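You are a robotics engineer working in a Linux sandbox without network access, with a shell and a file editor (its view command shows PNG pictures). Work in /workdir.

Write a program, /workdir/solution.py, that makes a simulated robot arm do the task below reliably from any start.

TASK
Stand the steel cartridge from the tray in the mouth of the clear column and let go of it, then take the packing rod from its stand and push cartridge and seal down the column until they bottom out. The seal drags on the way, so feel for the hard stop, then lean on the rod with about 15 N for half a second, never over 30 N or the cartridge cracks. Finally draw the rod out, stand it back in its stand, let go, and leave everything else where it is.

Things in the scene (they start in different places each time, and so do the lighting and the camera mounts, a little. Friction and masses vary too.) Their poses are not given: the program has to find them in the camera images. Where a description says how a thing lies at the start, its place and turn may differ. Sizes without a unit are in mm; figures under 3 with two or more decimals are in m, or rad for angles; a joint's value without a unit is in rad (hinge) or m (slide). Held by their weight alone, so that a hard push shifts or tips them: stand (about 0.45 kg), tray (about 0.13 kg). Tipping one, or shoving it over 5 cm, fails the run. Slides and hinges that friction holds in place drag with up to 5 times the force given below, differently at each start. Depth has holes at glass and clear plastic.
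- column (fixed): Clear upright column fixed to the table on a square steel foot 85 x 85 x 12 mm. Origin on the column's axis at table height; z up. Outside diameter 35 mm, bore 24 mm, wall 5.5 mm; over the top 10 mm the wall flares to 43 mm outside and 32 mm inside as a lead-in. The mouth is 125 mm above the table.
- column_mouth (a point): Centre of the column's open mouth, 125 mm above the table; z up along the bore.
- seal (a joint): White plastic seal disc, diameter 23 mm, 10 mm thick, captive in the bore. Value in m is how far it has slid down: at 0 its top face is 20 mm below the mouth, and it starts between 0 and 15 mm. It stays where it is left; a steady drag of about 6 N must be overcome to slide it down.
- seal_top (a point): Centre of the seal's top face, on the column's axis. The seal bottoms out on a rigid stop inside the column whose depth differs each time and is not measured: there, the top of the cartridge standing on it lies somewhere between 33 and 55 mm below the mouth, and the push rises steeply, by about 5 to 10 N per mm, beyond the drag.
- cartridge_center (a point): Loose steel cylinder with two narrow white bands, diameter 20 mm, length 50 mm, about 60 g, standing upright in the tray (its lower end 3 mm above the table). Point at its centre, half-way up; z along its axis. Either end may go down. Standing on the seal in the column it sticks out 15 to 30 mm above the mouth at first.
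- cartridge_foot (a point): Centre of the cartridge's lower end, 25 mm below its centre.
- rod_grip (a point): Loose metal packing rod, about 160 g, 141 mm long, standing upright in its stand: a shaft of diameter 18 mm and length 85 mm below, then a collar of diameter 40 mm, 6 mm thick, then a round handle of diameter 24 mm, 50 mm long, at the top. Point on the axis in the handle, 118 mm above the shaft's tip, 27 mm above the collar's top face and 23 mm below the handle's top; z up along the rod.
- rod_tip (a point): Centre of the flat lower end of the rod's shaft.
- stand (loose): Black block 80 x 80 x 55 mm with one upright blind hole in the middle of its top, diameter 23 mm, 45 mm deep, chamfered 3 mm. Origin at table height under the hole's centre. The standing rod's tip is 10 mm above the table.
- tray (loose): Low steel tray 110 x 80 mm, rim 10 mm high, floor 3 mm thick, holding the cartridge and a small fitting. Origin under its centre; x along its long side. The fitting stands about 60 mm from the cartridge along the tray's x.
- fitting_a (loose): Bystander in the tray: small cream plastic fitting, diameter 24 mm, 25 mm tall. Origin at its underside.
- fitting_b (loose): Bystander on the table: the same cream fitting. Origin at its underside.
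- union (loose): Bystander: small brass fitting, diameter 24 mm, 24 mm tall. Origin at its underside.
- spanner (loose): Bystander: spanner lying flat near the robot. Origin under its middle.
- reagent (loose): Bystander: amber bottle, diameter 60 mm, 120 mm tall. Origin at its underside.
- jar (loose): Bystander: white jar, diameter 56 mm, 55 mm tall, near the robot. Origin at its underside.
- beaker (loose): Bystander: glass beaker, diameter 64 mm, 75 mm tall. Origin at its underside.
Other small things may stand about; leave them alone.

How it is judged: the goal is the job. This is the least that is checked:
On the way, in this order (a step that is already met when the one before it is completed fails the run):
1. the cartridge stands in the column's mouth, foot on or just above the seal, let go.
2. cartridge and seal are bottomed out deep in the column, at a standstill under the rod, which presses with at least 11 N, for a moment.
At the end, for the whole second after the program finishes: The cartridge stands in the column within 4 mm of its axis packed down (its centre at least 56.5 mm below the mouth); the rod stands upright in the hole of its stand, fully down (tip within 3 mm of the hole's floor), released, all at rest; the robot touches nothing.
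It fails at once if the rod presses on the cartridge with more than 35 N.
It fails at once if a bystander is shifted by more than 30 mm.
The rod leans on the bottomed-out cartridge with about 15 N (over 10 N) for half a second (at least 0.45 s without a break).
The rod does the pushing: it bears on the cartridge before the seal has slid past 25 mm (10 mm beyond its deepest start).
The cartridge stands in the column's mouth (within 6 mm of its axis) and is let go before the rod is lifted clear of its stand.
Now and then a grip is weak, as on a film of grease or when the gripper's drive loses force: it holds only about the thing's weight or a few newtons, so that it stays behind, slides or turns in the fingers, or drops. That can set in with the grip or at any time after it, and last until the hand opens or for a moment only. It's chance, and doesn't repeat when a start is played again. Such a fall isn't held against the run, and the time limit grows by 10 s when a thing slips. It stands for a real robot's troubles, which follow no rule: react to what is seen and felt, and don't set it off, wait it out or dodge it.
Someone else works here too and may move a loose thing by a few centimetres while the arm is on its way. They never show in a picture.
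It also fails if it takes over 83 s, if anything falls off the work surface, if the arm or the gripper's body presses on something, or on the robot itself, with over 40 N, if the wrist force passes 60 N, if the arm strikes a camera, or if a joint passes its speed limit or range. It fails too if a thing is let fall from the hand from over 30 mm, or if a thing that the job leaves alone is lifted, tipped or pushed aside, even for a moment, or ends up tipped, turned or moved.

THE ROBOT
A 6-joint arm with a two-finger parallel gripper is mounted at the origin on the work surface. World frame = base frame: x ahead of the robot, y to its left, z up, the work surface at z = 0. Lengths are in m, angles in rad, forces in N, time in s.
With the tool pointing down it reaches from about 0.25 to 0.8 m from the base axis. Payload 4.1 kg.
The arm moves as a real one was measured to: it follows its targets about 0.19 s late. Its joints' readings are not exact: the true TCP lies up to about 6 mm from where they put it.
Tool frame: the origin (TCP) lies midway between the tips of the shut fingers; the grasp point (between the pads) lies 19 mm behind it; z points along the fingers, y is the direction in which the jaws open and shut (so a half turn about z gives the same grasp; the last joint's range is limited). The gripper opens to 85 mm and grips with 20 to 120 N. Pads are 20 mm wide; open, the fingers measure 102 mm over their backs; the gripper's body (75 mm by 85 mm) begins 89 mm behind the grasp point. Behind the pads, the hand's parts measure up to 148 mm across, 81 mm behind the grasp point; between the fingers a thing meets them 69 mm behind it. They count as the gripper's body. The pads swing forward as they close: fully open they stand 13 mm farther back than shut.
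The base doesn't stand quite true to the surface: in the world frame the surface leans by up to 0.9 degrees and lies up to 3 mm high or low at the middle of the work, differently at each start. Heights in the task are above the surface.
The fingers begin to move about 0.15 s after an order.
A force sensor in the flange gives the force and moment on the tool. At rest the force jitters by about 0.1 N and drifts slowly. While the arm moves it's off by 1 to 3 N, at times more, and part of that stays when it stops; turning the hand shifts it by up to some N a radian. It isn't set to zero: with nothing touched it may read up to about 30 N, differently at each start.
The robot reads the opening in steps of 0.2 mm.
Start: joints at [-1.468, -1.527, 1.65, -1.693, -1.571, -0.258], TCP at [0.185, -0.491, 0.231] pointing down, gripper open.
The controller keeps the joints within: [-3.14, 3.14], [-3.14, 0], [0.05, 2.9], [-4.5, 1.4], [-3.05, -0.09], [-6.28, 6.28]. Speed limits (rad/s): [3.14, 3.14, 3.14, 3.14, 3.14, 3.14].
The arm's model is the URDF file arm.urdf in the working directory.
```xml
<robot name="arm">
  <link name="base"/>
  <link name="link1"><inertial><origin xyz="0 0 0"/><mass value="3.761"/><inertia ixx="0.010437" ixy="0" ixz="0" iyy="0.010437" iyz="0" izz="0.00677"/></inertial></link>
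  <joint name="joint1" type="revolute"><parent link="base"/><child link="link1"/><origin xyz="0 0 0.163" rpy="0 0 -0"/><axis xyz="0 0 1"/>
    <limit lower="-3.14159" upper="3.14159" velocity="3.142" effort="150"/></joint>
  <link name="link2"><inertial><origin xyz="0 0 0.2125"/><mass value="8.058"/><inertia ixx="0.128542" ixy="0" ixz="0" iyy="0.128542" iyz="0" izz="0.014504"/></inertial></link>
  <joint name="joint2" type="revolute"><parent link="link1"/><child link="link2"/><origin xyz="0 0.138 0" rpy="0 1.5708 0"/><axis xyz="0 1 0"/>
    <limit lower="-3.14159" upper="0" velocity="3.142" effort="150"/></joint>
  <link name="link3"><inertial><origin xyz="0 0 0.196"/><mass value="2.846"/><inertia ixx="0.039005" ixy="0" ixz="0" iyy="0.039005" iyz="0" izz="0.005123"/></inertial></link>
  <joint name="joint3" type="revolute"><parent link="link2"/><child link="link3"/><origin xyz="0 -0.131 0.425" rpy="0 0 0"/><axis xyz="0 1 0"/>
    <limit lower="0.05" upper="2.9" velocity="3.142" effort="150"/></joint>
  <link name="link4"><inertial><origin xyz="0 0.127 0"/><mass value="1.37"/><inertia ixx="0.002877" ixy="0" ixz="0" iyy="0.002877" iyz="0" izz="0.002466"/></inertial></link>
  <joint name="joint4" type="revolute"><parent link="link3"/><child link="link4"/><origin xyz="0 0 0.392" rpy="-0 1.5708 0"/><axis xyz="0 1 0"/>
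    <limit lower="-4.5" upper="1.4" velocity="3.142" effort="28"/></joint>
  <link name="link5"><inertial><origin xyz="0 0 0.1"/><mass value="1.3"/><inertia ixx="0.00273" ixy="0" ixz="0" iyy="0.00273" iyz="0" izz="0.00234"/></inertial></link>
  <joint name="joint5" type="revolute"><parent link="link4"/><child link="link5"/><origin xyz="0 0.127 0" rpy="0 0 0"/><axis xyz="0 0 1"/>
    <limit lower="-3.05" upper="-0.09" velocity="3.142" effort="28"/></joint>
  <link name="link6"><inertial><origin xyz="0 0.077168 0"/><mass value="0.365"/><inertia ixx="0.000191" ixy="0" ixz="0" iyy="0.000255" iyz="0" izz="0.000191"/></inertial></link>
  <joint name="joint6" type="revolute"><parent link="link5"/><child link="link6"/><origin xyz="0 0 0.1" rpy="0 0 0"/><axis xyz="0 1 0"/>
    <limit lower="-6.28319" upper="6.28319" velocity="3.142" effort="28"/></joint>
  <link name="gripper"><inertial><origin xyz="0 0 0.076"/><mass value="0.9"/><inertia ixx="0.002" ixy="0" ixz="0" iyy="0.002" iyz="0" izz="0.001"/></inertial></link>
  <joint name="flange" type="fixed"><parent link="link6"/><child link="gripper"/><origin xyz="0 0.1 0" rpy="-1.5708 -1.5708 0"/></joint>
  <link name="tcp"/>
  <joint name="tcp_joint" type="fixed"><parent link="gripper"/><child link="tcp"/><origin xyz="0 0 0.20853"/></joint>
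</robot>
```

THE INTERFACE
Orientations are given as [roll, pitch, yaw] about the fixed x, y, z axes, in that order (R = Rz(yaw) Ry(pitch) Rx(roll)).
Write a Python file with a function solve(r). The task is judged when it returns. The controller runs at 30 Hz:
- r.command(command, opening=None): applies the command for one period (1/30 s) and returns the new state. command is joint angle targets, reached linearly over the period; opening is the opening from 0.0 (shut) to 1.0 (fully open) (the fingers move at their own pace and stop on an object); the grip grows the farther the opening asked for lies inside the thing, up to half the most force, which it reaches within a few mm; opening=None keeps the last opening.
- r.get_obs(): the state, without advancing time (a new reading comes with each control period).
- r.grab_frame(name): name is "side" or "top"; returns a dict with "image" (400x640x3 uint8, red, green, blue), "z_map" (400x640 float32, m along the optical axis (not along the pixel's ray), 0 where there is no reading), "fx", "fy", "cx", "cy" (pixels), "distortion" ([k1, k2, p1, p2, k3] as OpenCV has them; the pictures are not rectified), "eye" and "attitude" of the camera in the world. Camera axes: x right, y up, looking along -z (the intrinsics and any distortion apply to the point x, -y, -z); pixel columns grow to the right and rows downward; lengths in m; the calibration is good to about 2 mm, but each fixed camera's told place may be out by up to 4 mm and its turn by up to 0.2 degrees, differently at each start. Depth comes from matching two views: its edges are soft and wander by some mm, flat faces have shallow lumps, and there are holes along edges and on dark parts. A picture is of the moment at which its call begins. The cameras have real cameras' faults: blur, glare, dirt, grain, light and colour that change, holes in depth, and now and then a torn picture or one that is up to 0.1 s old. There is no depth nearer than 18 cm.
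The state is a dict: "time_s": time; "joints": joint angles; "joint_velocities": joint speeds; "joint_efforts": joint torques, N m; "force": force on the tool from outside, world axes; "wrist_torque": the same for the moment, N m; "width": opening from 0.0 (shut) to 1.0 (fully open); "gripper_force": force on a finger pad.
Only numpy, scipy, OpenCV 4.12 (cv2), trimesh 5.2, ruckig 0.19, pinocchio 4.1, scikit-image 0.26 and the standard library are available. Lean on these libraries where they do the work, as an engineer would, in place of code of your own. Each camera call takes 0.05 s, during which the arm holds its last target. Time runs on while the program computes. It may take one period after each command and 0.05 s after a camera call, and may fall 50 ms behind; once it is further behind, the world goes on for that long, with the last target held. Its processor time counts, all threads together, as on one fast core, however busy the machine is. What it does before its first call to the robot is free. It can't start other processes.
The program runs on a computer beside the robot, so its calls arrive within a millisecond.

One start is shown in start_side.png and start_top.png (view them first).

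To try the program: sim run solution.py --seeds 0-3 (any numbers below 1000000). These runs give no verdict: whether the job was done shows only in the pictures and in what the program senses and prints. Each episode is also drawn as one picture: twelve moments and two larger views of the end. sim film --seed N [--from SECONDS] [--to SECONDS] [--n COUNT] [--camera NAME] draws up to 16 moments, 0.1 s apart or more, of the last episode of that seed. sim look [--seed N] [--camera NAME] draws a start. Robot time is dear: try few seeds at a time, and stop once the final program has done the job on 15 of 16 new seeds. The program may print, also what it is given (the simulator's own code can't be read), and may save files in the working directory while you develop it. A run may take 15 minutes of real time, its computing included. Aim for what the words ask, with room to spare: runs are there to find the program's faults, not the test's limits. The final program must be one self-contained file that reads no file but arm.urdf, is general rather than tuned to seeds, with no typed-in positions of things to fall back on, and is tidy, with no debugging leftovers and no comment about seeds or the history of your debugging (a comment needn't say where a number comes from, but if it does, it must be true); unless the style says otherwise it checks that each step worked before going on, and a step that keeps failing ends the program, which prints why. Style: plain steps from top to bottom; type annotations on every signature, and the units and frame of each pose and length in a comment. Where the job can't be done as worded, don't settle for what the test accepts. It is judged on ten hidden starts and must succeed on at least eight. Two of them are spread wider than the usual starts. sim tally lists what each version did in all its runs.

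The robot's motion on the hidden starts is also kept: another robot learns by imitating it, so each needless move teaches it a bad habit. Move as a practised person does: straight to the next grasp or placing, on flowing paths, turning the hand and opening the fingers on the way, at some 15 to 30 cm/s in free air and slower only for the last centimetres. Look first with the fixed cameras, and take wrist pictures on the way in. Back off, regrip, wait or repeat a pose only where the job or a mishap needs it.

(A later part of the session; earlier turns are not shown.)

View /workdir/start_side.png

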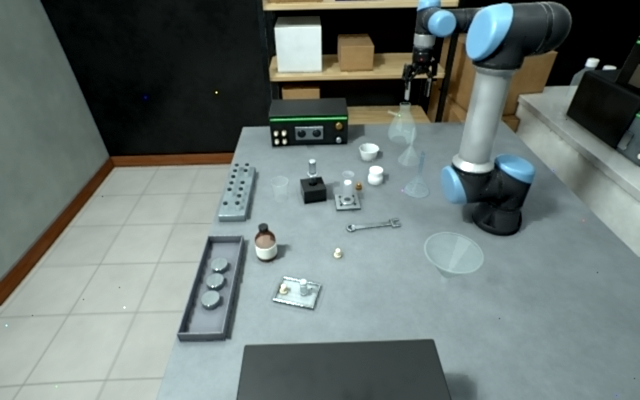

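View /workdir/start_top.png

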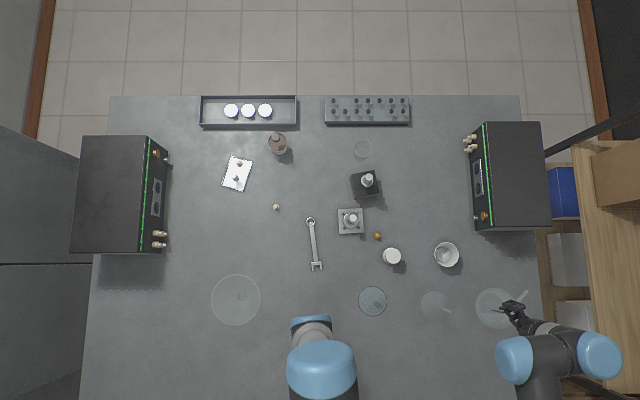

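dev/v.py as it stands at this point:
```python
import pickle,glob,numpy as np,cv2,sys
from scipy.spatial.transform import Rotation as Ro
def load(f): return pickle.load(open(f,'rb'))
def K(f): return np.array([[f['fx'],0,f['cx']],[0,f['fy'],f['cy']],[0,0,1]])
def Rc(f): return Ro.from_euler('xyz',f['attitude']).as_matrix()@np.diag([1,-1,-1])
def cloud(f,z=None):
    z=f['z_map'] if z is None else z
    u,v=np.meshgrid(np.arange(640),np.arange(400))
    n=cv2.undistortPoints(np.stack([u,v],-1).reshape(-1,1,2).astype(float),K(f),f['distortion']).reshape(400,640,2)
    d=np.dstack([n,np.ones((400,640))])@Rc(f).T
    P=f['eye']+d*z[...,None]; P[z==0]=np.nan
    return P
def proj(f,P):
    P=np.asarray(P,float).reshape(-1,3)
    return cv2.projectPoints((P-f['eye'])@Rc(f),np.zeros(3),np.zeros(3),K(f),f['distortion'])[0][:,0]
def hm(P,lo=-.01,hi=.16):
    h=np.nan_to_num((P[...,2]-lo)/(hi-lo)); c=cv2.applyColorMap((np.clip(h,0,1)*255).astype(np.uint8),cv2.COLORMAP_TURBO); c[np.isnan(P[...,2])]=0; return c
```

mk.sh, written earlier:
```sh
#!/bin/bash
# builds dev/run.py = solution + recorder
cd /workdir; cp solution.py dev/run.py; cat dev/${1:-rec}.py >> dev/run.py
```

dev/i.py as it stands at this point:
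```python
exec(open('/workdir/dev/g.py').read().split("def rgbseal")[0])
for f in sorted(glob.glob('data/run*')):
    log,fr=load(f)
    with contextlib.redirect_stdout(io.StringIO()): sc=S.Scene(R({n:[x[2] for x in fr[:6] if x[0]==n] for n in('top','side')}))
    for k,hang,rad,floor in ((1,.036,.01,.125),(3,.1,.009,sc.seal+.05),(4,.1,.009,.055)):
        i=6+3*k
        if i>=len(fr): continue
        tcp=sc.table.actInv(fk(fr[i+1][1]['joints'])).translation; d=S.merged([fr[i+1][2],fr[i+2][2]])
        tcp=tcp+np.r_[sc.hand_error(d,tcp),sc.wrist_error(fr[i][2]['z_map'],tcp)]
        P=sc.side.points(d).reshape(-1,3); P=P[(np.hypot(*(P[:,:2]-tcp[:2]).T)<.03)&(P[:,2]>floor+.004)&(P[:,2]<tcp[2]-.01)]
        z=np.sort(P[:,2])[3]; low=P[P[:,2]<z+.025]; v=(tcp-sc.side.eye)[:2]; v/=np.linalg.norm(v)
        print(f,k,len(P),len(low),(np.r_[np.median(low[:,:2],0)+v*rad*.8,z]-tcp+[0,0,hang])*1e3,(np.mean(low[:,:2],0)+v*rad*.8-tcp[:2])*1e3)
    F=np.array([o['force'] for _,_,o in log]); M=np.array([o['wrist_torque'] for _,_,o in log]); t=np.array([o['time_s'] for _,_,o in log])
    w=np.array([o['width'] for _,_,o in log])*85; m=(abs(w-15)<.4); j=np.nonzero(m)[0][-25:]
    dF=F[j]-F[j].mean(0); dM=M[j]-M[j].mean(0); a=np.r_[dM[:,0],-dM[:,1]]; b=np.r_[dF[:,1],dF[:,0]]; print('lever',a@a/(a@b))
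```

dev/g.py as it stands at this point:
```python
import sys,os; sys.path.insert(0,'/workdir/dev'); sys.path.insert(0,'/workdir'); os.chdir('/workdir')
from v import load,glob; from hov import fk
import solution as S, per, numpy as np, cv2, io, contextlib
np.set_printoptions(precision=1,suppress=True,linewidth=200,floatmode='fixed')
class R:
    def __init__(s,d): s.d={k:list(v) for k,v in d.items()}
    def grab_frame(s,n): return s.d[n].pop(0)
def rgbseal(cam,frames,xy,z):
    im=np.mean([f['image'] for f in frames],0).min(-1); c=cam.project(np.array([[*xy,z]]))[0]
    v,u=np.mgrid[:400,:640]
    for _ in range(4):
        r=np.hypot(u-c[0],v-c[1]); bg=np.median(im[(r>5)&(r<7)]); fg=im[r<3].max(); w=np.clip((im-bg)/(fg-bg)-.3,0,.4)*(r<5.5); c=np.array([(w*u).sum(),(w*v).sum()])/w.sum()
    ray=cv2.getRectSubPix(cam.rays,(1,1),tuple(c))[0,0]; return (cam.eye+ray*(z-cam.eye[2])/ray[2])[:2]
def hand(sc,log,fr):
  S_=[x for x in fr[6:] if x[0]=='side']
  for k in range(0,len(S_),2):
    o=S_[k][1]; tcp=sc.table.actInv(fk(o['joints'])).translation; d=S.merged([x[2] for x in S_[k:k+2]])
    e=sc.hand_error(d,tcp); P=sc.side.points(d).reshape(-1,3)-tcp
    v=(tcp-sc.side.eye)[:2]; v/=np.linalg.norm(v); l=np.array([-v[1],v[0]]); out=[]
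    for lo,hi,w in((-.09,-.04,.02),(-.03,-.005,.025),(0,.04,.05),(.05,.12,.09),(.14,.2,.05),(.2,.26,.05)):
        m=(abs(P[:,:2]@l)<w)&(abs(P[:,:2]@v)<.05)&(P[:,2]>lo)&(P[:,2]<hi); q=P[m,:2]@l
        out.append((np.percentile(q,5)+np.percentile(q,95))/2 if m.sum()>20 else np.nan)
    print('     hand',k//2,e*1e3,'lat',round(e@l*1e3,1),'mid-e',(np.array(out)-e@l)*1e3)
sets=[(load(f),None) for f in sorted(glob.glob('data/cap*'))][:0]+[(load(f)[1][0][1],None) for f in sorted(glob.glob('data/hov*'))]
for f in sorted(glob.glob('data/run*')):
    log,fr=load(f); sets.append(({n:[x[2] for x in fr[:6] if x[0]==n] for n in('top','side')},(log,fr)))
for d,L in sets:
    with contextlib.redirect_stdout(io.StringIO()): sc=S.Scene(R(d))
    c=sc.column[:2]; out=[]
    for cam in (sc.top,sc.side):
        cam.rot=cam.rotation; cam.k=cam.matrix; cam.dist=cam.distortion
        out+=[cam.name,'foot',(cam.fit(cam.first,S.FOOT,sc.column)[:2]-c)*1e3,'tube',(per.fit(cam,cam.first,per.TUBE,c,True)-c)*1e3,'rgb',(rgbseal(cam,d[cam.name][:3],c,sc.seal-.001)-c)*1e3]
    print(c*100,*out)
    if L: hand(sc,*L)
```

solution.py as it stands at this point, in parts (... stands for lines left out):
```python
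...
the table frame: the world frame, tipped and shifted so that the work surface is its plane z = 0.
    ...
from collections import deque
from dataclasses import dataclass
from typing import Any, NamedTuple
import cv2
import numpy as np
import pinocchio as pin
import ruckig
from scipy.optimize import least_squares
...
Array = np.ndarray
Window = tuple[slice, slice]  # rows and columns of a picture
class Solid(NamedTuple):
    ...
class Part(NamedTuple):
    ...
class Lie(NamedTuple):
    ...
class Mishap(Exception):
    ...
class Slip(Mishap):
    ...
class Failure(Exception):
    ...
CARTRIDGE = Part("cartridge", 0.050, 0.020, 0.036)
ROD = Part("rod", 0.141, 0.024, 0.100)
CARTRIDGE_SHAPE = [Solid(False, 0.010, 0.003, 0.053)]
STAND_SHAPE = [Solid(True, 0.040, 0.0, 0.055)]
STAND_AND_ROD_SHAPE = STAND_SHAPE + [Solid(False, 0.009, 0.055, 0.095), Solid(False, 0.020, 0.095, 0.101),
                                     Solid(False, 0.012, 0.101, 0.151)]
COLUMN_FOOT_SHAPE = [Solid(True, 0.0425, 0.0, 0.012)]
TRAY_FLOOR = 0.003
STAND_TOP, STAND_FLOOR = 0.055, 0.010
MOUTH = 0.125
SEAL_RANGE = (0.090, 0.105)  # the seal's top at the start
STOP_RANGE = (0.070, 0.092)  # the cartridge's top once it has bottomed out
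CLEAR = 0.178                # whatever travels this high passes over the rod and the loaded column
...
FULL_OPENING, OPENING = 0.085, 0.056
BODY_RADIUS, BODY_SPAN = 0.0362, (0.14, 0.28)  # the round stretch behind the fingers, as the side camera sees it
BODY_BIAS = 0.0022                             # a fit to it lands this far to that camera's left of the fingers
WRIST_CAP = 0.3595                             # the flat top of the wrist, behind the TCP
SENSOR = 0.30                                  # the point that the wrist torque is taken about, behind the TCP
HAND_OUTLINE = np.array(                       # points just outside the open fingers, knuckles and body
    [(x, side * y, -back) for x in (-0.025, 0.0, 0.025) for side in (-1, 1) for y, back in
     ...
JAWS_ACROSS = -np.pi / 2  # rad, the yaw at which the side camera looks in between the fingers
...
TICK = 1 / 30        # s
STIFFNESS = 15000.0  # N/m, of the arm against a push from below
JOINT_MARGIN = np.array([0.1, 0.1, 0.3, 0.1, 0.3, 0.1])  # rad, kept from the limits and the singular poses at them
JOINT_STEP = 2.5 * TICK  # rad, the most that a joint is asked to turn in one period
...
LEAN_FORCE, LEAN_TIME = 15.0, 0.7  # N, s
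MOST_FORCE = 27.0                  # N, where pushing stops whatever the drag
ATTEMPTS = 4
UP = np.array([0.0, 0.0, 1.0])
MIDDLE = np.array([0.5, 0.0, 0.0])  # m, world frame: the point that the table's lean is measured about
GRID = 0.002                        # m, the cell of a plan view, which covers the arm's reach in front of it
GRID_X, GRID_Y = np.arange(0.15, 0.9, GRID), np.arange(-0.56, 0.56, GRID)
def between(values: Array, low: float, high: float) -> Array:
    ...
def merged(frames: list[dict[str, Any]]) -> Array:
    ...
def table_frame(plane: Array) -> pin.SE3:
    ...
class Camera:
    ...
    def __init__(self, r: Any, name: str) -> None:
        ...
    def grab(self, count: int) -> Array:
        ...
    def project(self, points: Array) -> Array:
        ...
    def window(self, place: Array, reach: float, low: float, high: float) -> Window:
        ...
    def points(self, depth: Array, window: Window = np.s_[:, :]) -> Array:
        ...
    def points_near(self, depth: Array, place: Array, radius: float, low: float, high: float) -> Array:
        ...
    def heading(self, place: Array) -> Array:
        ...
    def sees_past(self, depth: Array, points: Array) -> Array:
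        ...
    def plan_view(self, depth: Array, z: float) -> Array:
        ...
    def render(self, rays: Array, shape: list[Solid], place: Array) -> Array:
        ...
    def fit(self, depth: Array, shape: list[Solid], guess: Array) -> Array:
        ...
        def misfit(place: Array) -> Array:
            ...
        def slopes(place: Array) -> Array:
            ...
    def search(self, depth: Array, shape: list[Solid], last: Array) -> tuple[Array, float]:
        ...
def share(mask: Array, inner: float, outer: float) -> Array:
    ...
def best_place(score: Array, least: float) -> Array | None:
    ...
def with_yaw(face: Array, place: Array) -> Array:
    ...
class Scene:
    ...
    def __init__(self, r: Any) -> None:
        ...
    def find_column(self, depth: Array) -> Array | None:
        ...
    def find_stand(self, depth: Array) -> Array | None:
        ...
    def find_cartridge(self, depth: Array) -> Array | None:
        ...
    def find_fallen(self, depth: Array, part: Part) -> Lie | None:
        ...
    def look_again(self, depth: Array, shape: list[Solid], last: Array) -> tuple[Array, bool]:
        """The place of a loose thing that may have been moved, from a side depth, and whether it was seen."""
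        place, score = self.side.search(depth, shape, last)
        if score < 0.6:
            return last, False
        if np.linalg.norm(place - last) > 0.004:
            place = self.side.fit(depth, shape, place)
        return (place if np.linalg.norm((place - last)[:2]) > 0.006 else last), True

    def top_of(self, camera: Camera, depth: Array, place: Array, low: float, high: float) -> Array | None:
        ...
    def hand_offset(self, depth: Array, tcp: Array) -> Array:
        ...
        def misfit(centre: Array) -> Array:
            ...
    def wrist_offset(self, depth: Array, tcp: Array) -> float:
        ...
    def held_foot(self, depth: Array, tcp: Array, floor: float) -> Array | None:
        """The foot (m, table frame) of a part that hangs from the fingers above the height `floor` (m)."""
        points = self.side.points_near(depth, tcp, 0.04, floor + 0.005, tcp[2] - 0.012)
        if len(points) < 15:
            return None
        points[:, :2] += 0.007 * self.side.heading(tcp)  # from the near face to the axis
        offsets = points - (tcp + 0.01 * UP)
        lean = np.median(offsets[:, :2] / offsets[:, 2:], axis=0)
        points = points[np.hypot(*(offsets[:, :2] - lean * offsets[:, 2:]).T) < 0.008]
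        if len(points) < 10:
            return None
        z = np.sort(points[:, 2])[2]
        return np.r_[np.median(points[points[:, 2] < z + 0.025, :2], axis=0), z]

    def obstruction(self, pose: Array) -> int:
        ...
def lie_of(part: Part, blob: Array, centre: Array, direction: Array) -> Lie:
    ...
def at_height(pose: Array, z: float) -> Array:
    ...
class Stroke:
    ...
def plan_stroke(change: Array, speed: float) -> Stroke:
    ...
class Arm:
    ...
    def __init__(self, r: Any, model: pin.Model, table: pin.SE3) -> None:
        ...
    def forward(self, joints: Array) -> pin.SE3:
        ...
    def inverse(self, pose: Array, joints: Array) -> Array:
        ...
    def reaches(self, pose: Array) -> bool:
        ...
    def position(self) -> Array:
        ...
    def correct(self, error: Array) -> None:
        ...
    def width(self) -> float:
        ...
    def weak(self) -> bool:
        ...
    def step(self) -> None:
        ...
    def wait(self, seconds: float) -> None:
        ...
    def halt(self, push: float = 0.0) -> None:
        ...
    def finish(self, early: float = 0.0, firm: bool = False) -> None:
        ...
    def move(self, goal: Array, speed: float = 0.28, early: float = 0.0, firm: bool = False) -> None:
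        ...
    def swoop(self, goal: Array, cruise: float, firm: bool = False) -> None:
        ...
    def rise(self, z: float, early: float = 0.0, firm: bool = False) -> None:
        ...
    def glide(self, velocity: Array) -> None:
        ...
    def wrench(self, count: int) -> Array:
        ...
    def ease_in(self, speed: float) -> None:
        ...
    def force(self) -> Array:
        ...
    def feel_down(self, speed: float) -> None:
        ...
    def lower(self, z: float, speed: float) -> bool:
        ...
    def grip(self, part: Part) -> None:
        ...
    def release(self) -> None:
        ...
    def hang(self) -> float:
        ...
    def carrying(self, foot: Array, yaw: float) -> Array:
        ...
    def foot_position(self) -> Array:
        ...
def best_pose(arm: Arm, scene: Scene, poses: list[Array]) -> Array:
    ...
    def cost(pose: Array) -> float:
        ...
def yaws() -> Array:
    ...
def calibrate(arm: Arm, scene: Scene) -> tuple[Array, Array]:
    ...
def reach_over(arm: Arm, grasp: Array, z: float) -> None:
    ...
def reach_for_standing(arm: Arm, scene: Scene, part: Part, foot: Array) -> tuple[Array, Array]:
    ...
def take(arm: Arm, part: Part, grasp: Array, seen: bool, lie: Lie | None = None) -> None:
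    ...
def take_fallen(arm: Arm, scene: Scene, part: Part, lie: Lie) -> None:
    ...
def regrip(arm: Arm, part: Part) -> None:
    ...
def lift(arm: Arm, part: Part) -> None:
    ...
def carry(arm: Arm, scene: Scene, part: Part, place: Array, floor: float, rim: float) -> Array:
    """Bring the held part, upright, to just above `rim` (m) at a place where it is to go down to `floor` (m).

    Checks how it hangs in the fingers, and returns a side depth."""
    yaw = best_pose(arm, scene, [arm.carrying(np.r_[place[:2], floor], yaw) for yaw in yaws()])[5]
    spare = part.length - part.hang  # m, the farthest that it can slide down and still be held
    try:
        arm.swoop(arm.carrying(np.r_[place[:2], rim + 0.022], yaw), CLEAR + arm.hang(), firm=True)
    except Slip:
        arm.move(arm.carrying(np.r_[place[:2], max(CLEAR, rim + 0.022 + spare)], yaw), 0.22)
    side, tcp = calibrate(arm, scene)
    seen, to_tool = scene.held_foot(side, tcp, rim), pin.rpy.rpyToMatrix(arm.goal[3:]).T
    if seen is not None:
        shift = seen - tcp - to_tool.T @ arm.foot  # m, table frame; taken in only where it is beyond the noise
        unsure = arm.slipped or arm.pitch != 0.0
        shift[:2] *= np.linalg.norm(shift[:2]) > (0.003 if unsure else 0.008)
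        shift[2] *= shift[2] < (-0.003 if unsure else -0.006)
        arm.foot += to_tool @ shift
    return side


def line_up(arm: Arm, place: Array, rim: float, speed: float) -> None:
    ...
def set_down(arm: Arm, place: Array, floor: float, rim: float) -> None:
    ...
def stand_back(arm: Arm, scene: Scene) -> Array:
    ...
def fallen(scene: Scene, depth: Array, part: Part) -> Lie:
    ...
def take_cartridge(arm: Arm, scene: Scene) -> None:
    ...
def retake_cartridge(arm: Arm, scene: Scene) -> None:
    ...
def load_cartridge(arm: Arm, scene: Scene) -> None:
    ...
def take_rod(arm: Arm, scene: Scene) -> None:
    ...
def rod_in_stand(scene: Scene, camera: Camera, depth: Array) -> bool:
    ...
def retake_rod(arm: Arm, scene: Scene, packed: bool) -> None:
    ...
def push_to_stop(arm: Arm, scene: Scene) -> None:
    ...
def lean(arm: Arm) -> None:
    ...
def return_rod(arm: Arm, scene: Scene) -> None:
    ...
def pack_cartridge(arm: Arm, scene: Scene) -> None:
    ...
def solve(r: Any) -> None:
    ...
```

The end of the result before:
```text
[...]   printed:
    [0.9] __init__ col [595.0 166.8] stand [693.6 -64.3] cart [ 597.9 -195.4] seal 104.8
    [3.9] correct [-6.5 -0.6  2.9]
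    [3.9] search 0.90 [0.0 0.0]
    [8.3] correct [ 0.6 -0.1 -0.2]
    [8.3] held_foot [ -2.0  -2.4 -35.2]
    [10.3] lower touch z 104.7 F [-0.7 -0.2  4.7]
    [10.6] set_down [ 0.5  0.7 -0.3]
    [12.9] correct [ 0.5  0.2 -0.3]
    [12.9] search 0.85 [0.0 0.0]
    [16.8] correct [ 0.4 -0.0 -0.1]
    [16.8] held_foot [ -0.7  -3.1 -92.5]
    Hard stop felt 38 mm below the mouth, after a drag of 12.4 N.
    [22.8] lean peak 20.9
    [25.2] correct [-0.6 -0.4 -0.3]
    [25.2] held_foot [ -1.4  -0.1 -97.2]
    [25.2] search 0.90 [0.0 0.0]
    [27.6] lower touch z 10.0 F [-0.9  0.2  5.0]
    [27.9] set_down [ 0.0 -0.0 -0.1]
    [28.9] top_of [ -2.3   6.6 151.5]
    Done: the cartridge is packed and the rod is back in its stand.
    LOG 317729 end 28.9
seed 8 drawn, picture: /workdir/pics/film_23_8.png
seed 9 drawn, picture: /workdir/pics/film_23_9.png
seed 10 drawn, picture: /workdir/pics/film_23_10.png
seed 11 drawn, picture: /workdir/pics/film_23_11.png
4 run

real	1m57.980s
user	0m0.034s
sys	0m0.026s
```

```bash
cd /workdir; cat > dev/j.py <<'E'
exec(open('/workdir/dev/g.py').read().split("def rgbseal")[0])
def cap(sc,ft,tcp,ax,h=.338):
    im=ft['image'].astype(float); b=(im[...,2]-im[...,0])/(im.sum(-1)+1); c=sc.top.project((tcp+ax*.35)[None])[0]
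    vv,u=np.mgrid[:400,:640]; r=np.hypot(u-c[0],vv-c[1]); R0=.04*366/(sc.top.eye[2]-tcp[2]-.35); fg=np.median(b[r<10]); bg=np.median(b[(r>R0*1.3)&(r<R0*1.5)]); m=(b>(fg+bg)/2)&(r<R0*1.35)
    cs=max(cv2.findContours(m.astype(np.uint8),0,1)[0],key=cv2.contourArea); M=cv2.moments(cv2.convexHull(cs)); cc=(M['m10']/M['m00'],M['m01']/M['m00'])
    ray=cv2.getRectSubPix(sc.top.rays,(1,1),cc)[0,0]; return (sc.top.eye+ray*(tcp[2]+h-sc.top.eye[2])/ray[2]-(tcp+ax*h))[:2]
for f in sorted(glob.glob('data/run*'),key=os.path.getmtime):
    log,fr=load(f)
    sc=S.Scene(R({n:[x[2] for x in fr[:6] if x[0]==n] for n in('top','side')}))
    print(f)
    things=[('cart',S.CARTRIDGE_SHAPE,sc.cartridge),('col',S.COLUMN_FOOT_SHAPE,sc.column),('stand',S.STAND_AND_ROD_SHAPE,sc.stand)]
    for n,sh,p in sorted(things,key=lambda t:t[2][1]):
        g=(sc.side.fit(sc.side.first,sh,p)-p)[:2]; hs=[];cs=[];zs=[]
        for k,(nm,o,F) in enumerate(fr[6:],6):
            T=sc.table.actInv(fk(o['joints'])); tcp=T.translation
            if np.linalg.norm(tcp[:2]-p[:2])>.02 or abs(o['joint_velocities'][0])>.06: continue
            if nm=='side': hs.append(sc.hand_offset(F['z_map'],tcp))
            else: z=sc.wrist_offset(F['z_map'],tcp); zs.append(z); cs.append(cap(sc,F,tcp+[0,0,z],-T.rotation[:,2]))
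        if hs and cs: print(f'  {n:6s}',p[:2]*100,'side-top obj',g*1e3,'hand side',np.mean(hs,0)*1e3,'hand top',np.mean(cs,0)*1e3,'diff',(np.mean(hs,0)-np.mean(cs,0))*1e3,round(np.mean(zs)*1e3,1))
E
python dev/j.py
```

```text
data/run_322454.pkl
  stand  [ 67.4 -14.0] side-top obj [-0.8 -0.2] hand side [-2.9 -1.9] hand top [ 1.6 -2.3] diff [-4.5  0.5] 4.5
  col    [ 46.1 -13.6] side-top obj [1.0 0.1] hand side [-1.0 -1.7] hand top [-1.5 -1.0] diff [ 0.5 -0.8] 5.4
  cart   [62.3 14.0] side-top obj [0.0 0.0] hand side [-0.9 -2.5] hand top [ 1.6 -1.2] diff [-2.5 -1.2] 3.3
data/run_324378.pkl
  cart   [ 65.4 -20.3] side-top obj [-0.9 -0.9] hand side [3.5 0.7] hand top [3.0 0.8] diff [ 0.5 -0.0] 0.3
  col    [60.6  4.2] side-top obj [ 0.0 -0.0] hand side [3.5 1.2] hand top [2.9 0.7] diff [0.6 0.5] 0.8
  stand  [55.2 26.2] side-top obj [1.7 0.6] hand side [3.0 1.7] hand top [ 2.1 -0.5] diff [0.9 2.2] 1.1
data/run_333386.pkl
  col    [ 47.5 -24.3] side-top obj [ 0.1 -0.6] hand side [-5.2  5.3] hand top [-1.9  4.8] diff [-3.4  0.4] -0.0
  stand  [66.2 -8.3] side-top obj [-0.5  0.0] hand side [-6.2  5.1] hand top [-1.8  6.1] diff [-4.4 -1.1] -0.5
  cart   [44.5 29.9] side-top obj [0.3 0.2] hand side [-5.0  6.8] hand top [-2.9  5.7] diff [-2.1  1.1] 1.5
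data/run_333326.pkl
  stand  [54.3 -9.9] side-top obj [-0.0  0.0] hand side [2.5 0.5] hand top [4.3 0.3] diff [-1.8  0.2] 0.8
  col    [49.3  6.8] side-top obj [-0.2 -2.9] hand side [3.4 0.2] hand top [4.8 0.6] diff [-1.4 -0.3] 1.2
  cart   [60.5 16.8] side-top obj [1.0 0.5] hand side [2.4 0.8] hand top [5.2 0.7] diff [-2.9  0.1] 0.2
data/run_327234.pkl
  cart   [ 45.8 -20.1] side-top obj [2.4 5.5] hand side [-2.9  0.4] hand top [-1.9  1.1] diff [-1.0 -0.7] 2.7
  col    [58.0  7.3] side-top obj [-0.0 -0.4] hand side [-2.5 -0.5] hand top [ 0.2 -0.8] diff [-2.7  0.4] 2.4
  stand  [68.1 19.0] side-top obj [-0.7  0.1] hand side [-3.5 -1.3] hand top [-0.4  4.2] diff [-3.0 -5.5] 1.6
data/run_329606.pkl
  stand  [ 56.2 -16.1] side-top obj [ 0.8 -1.2] hand side [-3.2 -2.0] hand top [-1.9 -2.1] diff [-1.2  0.0] -1.4
  cart   [55.1  8.4] side-top obj [-0.5 -0.0] hand side [-4.3 -1.1] hand top [-2.0 -1.6] diff [-2.4  0.5] -2.2
  col    [65.1 17.7] side-top obj [-0.0  0.0] hand side [-3.4 -1.1] hand top [ 1.2 -2.1] diff [-4.6  1.0] -3.2
data/run_306691.pkl
  stand  [ 65.6 -19.5] side-top obj [0.0 1.3] hand side [-4.1 -1.0] hand top [-2.5 -2.6] diff [-1.7  1.6] 1.2
  col    [54.6 -2.6] side-top obj [ 0.3 -0.8] hand side [-3.5 -1.3] hand top [-1.4 -1.7] diff [-2.1  0.4] 2.4
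  cart   [61.0 20.1] side-top obj [-1.8  0.2] hand side [-4.0 -0.9] hand top [-4.3 -0.3] diff [ 0.3 -0.6] 1.8
data/run_368129.pkl
  cart   [ 64.5 -20.3] side-top obj [-2.5  5.2] hand side [-4.7 -0.8] hand top [-0.4 -0.4] diff [-4.3 -0.4] 0.5
  col    [52.7 -4.4] side-top obj [1.8 0.0] hand side [-4.8  1.4] hand top [-2.6 -0.4] diff [-2.3  1.9] 1.6
  stand  [58.8 15.4] side-top obj [0.0 0.0] hand side [-3.7  1.0] hand top [-3.2 -1.2] diff [-0.5  2.2] 0.7
data/run_317729.pkl
  cart   [ 59.8 -19.5] side-top obj [0.4 1.3] hand side [-6.6 -0.6] hand top [-5.5 -0.9] diff [-1.1  0.3] 2.9
  stand  [69.4 -6.4] side-top obj [0.1 0.2] hand side [-5.5 -0.8] hand top [-10.4  -0.9] diff [4.9 0.1] 2.1
  col    [59.5 16.7] side-top obj [-0.5  0.1] hand side [-5.5 -0.6] hand top [-3.3  0.2] diff [-2.3 -0.8] 2.5
data/run_366347.pkl
  stand  [ 62.5 -26.4] side-top obj [ 0.6 -1.2] hand side [-1.4 -3.0] hand top [ 1.1 -3.0] diff [-2.5  0.0] -1.2
  col    [52.0  2.6] side-top obj [-2.1  0.9] hand side [-1.1 -2.5] hand top [ 1.4 -2.2] diff [-2.5 -0.3] 0.6
  cart   [61.7 14.3] side-top obj [-0.0 -0.0] hand side [-2.5 -2.7] hand top [ 0.8 -2.8] diff [-3.3  0.2] -0.0
data/run_338577.pkl
  stand  [ 62.3 -15.4] side-top obj [ 1.9 -0.1] hand side [6.2 0.8] hand top [4.2 0.2] diff [1.9 0.6] -2.6
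  cart   [58.4 -3.5] side-top obj [0.0 1.6] hand side [5.7 1.4] hand top [1.7 1.3] diff [4.0 0.1] -1.4
  col    [55.0 25.2] side-top obj [-0.6 -0.8] hand side [5.2 1.3] hand top [0.6 4.5] diff [ 4.6 -3.2] -1.7
data/run_355374.pkl
  cart   [ 48.5 -27.3] side-top obj [-0.0 -1.9] hand side [-1.1 -2.0] hand top [ 0.8 -2.4] diff [-1.9  0.4] 1.3
  stand  [ 53.9 -10.7] side-top obj [-0.5  0.4] hand side [-1.1 -1.3] hand top [ 1.4 -2.1] diff [-2.4  0.8] 1.2
  col    [52.1 22.5] side-top obj [0.0 0.9] hand side [0.3 0.3] hand top [ 2.3 -1.2] diff [-2.0  1.5] 1.0
```

```bash
cd /workdir; cat > dev/ed.py <<'E'
class Ed:
    def __init__(s,p): s.p=p; s.s=open(p).read()
    def __call__(s,a,b):
        assert s.s.count(a)==1,a
        s.s=s.s.replace(a,b); open(s.p,'w').write(s.s)
E
cat > dev/p2.py <<'E'
from ed import Ed
rep=Ed('/workdir/solution.py')
rep("points[:, :2] += 0.007 * self","points[:, :2] += 0.008 * self")
rep('''    spare = part.length - part.hang  # m, the farthest that it can slide down and still be held
    try:
        arm.swoop(arm.carrying(np.r_[place[:2], rim + 0.022], yaw), CLEAR + arm.hang(), firm=True)
    except Slip:
        arm.move(arm.carrying(np.r_[place[:2], max(CLEAR, rim + 0.022 + spare)], yaw), 0.22)
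''','''    low = rim + 0.022                              # m, for the foot to wait at
    high = low + max(part.length - part.hang, 0.02)  # m, with room for it to hang lower than thought
    try:
        arm.swoop(arm.carrying(np.r_[place[:2], high if arm.pitch else low], yaw), CLEAR + arm.hang(), firm=True)
    except Slip:
        arm.move(arm.carrying(np.r_[place[:2], max(CLEAR, high)], yaw), 0.22)
''')
rep("(0.003 if unsure else 0.008)","(0.004 if unsure else 0.015)")
rep("[:2]) > 0.006 else last), True","[:2]) > 0.008 else last), True")
rep("if np.linalg.norm(place - last) > 0.004:","if np.linalg.norm(place - last) > 0.005:")
E
cd dev; python p2.py; cd ..; cat dev/rec.py > dev/inj.py; cat >> dev/inj.py <<'E'

def _inject():
    import os
    which,delay=MODE
    st={'n':0,'t':None,'done':False}; f=globals()['carry']
    def carry(arm,scene,*a):
        st['n']+=1
        if st['n']==which: st['t']=_R.get_obs()['time_s']+delay
        return f(arm,scene,*a)
    globals()['carry']=carry
    def hook(op):
        t=_R.get_obs()['time_s']
        if st['t'] and st['t']<t<st['t']+.25:
            if not st['done']: print(_now(),'INJECT'); st['done']=True
            return .36
        return op
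    _R.hook=hook
E
dev/mk.sh inj; echo "MODE=(1,0.5)" >> dev/run.py;  sim run dev/run.py --seeds 12-13; dev/mk.sh inj; echo "MODE=(2,0.55)" >> dev/run.py;  sim run dev/run.py --seeds 14-15
```

```bash
cd /workdir; cat > dev/k.py <<'E'
import sys,os; sys.path.insert(0,'/workdir/dev'); os.chdir('/workdir')
from v import *
ims=[]
for f in sorted(glob.glob('data/run*'),key=os.path.getmtime)[-16:]:
    log,fr=load(f); S=[x[2] for x in fr if x[0]=='side']
    a=S[0]['z_map']; b=S[-1]['z_map']; d=np.where((a>0)&(b>0),b-a,0)
    im=(S[0]['image'][...,::-1]//2).copy(); im[d>.015]=(255,100,0); im[d<-.015]=(0,0,255); cv2.putText(im,f[9:15],(215,135),0,.4,(255,255,255))
    ims.append(cv2.resize(im[120:330,210:470],None,fx=1.5,fy=1.5))
cv2.imwrite('pics/k.png',np.vstack([np.hstack(ims[i:i+4]) for i in range(0,16,4)]))
E
python dev/k.py
```

View /workdir/pics/k.png

```text
seed 12: ran (50.69 s, 0.51 s of it while the program computed)
  peaks (forces smoothed over 0.04 s; joint_speed as a share of its limit): {'wrist_N': 30.59, 'joint_speed': 0.39}
  printed:
    [0.7] __init__ col [697.6 -65.4] stand [ 550.6 -310.3] cart [523.8 325.4] seal 91.1
    [5.0] correct [-2.0  0.7  2.2]
    [5.0] search 0.88 [0.0 0.0]
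    [6.4] WEAK GRIP
    Gripping the cartridge afresh.
    [8.3] best_pose [  0.0 -75.0] obstr 0
    [8.9] INJECT
    Cartridge: it has slipped out of the fingers.
    [9.7] top_of None
    [9.7] search 0.00 [ 66.2 -69.0]
    [9.7] look_again UNSEEN
    [13.3] top_of None
    [13.4] find_fallen [592.4 133.5  10.0] [-18.1  98.3   0.0]
    [13.7] find_fallen [593.9 132.5  10.0] [-23.6  97.2   0.0]
    [13.7] best_pose [-45.0 -76.4] obstr 0
    [20.7] best_pose [  45.0 -105.0] obstr 0
    [22.9] held_foot [ -0.3  -1.1 -33.7]
    [25.4] lower touch z 101.6 F [-0.4 -0.6  4.9]
    Cartridge: it sticks before it is down.
    Cartridge: the hand bumped into something.
    [25.8] best_pose [  45.0 -105.0] obstr 0
    [26.7] held_foot [ -1.0  -1.9 -34.4]
    [29.1] lower touch z 100.9 F [-4.3 -0.5 13.4]
    [29.4] set_down [-0.1  3.1 10.5]
    [31.8] correct [ 1.8 -0.1 -0.2]
    [31.8] search 0.90 [0.0 0.0]
    [33.9] best_pose [  0.0 -90.0] obstr 1
    [35.9] correct [-0.2  0.1 -0.5]
    [35.9] held_foot [  1.5  -3.8 -96.6]
    Hard stop felt 45 mm below the mouth, after a drag of 12.2 N.
    [42.8] lean peak 20.0
    [45.4] correct [1.2 0.1 0.1]
    [45.4] held_foot [ -1.3  -5.0 -98.2]
    [45.4] search 0.92 [ 3.9 -0.2]
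    [48.0] lower touch z 10.0 F [-1.4  0.8  8.3]
    [48.2] set_down [ 0.5 -0.1 -0.2]
    [49.3] top_of [  0.4   5.2 148.4]
    Done: the cartridge is packed and the rod is back in its stand.
    LOG 325446 end 49.3
seed 13: ran (44.76 s, 0.44 s of it while the program computed)
  peaks (forces smoothed over 0.04 s; joint_speed as a share of its limit): {'wrist_N': 19.77, 'joint_speed': 0.39}
  printed:
    [0.6] __init__ col [541.8  -3.0] stand [ 564.5 -279.7] cart [500.8 371.1] seal 102.4
    [5.0] correct [2.0 1.3 3.5]
    [5.0] search 0.91 [0.0 0.0]
    [7.1] best_pose [  0.0 -90.0] obstr 1
    [7.6] INJECT
    Cartridge: it has slipped out of the fingers.
    [8.5] top_of None
    [8.5] search 0.14 [65.5 66.6]
    [8.5] look_again UNSEEN
    [12.0] top_of None
    [12.1] find_fallen [552.0 195.5  10.0] [-64.3  76.6   0.0]
    [12.4] find_fallen [551.8 195.1  10.0] [-63.2  77.5   0.0]
    [12.4] best_pose [-45.0 -50.8] obstr 0
    [19.5] best_pose [ 45.0 -60.0] obstr 0
    [21.6] held_foot [  1.0  -2.1 -32.7]
    [23.7] lower touch z 106.8 F [-0.3  0.6  5.2]
    [24.0] set_down [-0.0 -0.0  4.2]
    [26.3] correct [-0.5  0.1 -0.0]
    [26.3] search 0.89 [0.0 0.0]
    [28.4] best_pose [  0.0 -90.0] obstr 1
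    [30.4] correct [ 1.2 -0.3  0.1]
    [30.4] held_foot [  0.9  -0.4 -92.6]
    Hard stop felt 46 mm below the mouth, after a drag of 12.1 N.
    [37.1] lean peak 21.6
    [39.6] correct [-0.7 -0.1 -0.3]
    [39.6] held_foot [ -1.9  -5.7 -99.7]
    [39.6] search 0.93 [0.0 0.0]
    [42.0] lower touch z 10.2 F [-1.5  0.7  8.4]
    [42.3] set_down [ 0.0 -0.0  0.0]
    [43.4] top_of [ -1.6  10.0 146.6]
    Done: the cartridge is packed and the rod is back in its stand.
    LOG 362108 end 43.4
seed 12 drawn, picture: /workdir/pics/film_25_12.png
seed 13 drawn, picture: /workdir/pics/film_25_13.png
2 run
seed 14: stopped at 26.23 s: the arm or the gripper's body pressed on something with over 40 N (gripper body/arm wrist3 on column_c18) (26.23 s, 0.35 s of it while the program computed)
  peaks (forces smoothed over 0.04 s; joint_speed as a share of its limit): {'wrist_N': 31.04, 'joint_speed': 0.56}
  printed:
    [0.6] __init__ col [ 509.0 -339.9] stand [456.5 -75.6] cart [515.3 303.0] seal 104.8
    [4.8] correct [-3.5  2.6  2.1]
    [4.8] search 0.85 [-2.6  0.1]
    [10.2] correct [1.1 0.1 0.5]
    [10.2] held_foot [ -1.3  -2.5 -35.2]
    [12.6] lower touch z 104.2 F [-1.3  1.0  7.1]
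    [12.9] set_down [ 1.7 -2.8 -0.8]
    [15.2] correct [-1.6  0.1  0.3]
    [15.2] search 0.91 [0.0 0.0]
    [17.3] best_pose [  0.0 -90.0] obstr 1
    [17.9] INJECT
    Rod: it has slipped out of the fingers.
    [19.4] top_of None
    [19.4] top_of None
    [21.7] top_of None
    [21.7] top_of None
    [21.8] find_fallen [ 474.6 -171.5    8.4] [ 17.9 -97.5  12.9]
    [22.1] find_fallen [ 475.6 -172.7    8.4] [ 16.5 -97.8  12.9]
    [22.1] best_pose [ -45.0 -260.4] obstr 1
seed 15: ran (23.75 s, 0.35 s of it while the program computed)
  peaks (forces smoothed over 0.04 s; joint_speed as a share of its limit): {'wrist_N': 10.65, 'joint_speed': 0.29}
  printed:
    [0.6] __init__ col [494.9 314.9] stand [566.8 160.9] cart [ 497.7 -320.1] seal 100.5
    [3.0] correct [-4.8  3.3  1.2]
    [3.0] search 0.78 [0.0 0.0]
    [4.5] WEAK GRIP
    Gripping the cartridge afresh.
    [9.7] correct [2.7 0.1 1.0]
    [9.7] held_foot [  0.5  -2.2 -32.0]
    [11.7] lower touch z 101.0 F [-1.7 -0.4  8.2]
    [11.9] set_down [0.1 0.1 0.4]
    [13.9] correct [-0.6 -0.2 -0.4]
    [13.9] search 0.87 [0.0 0.0]
    [16.6] INJECT
    Rod: it has slipped out of the fingers.
    [18.1] top_of None
    [18.1] top_of None
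    [22.1] top_of None
    [22.1] top_of None
    [22.1] find_fallen None
    [22.4] find_fallen None
    Stopped: the rod has fallen where the top camera does not show it.
    LOG 319931 end 22.4
seed 14 drawn, picture: /workdir/pics/film_27_14.png
seed 15 drawn, picture: /workdir/pics/film_27_15.png
2 run
```

```text
Traceback (most recent call last):
  File "/workdir/dev/k.py", line 9, in <module>
    cv2.imwrite('pics/k.png',np.vstack([np.hstack(ims[i:i+4]) for i in range(0,16,4)]))
                             ~~~~~~~~~^^^^^^^^^^^^^^^^^^^^^^^^^^^^^^^^^^^^^^^^^^^^^^^^
ValueError: all the input array dimensions except for the concatenation axis must match exactly, but along dimension 1, the array at index 0 has size 1560 and the array at index 3 has size 1170
```

```text
The path /workdir/pics/k.png does not exist. Please provide a valid path.
```

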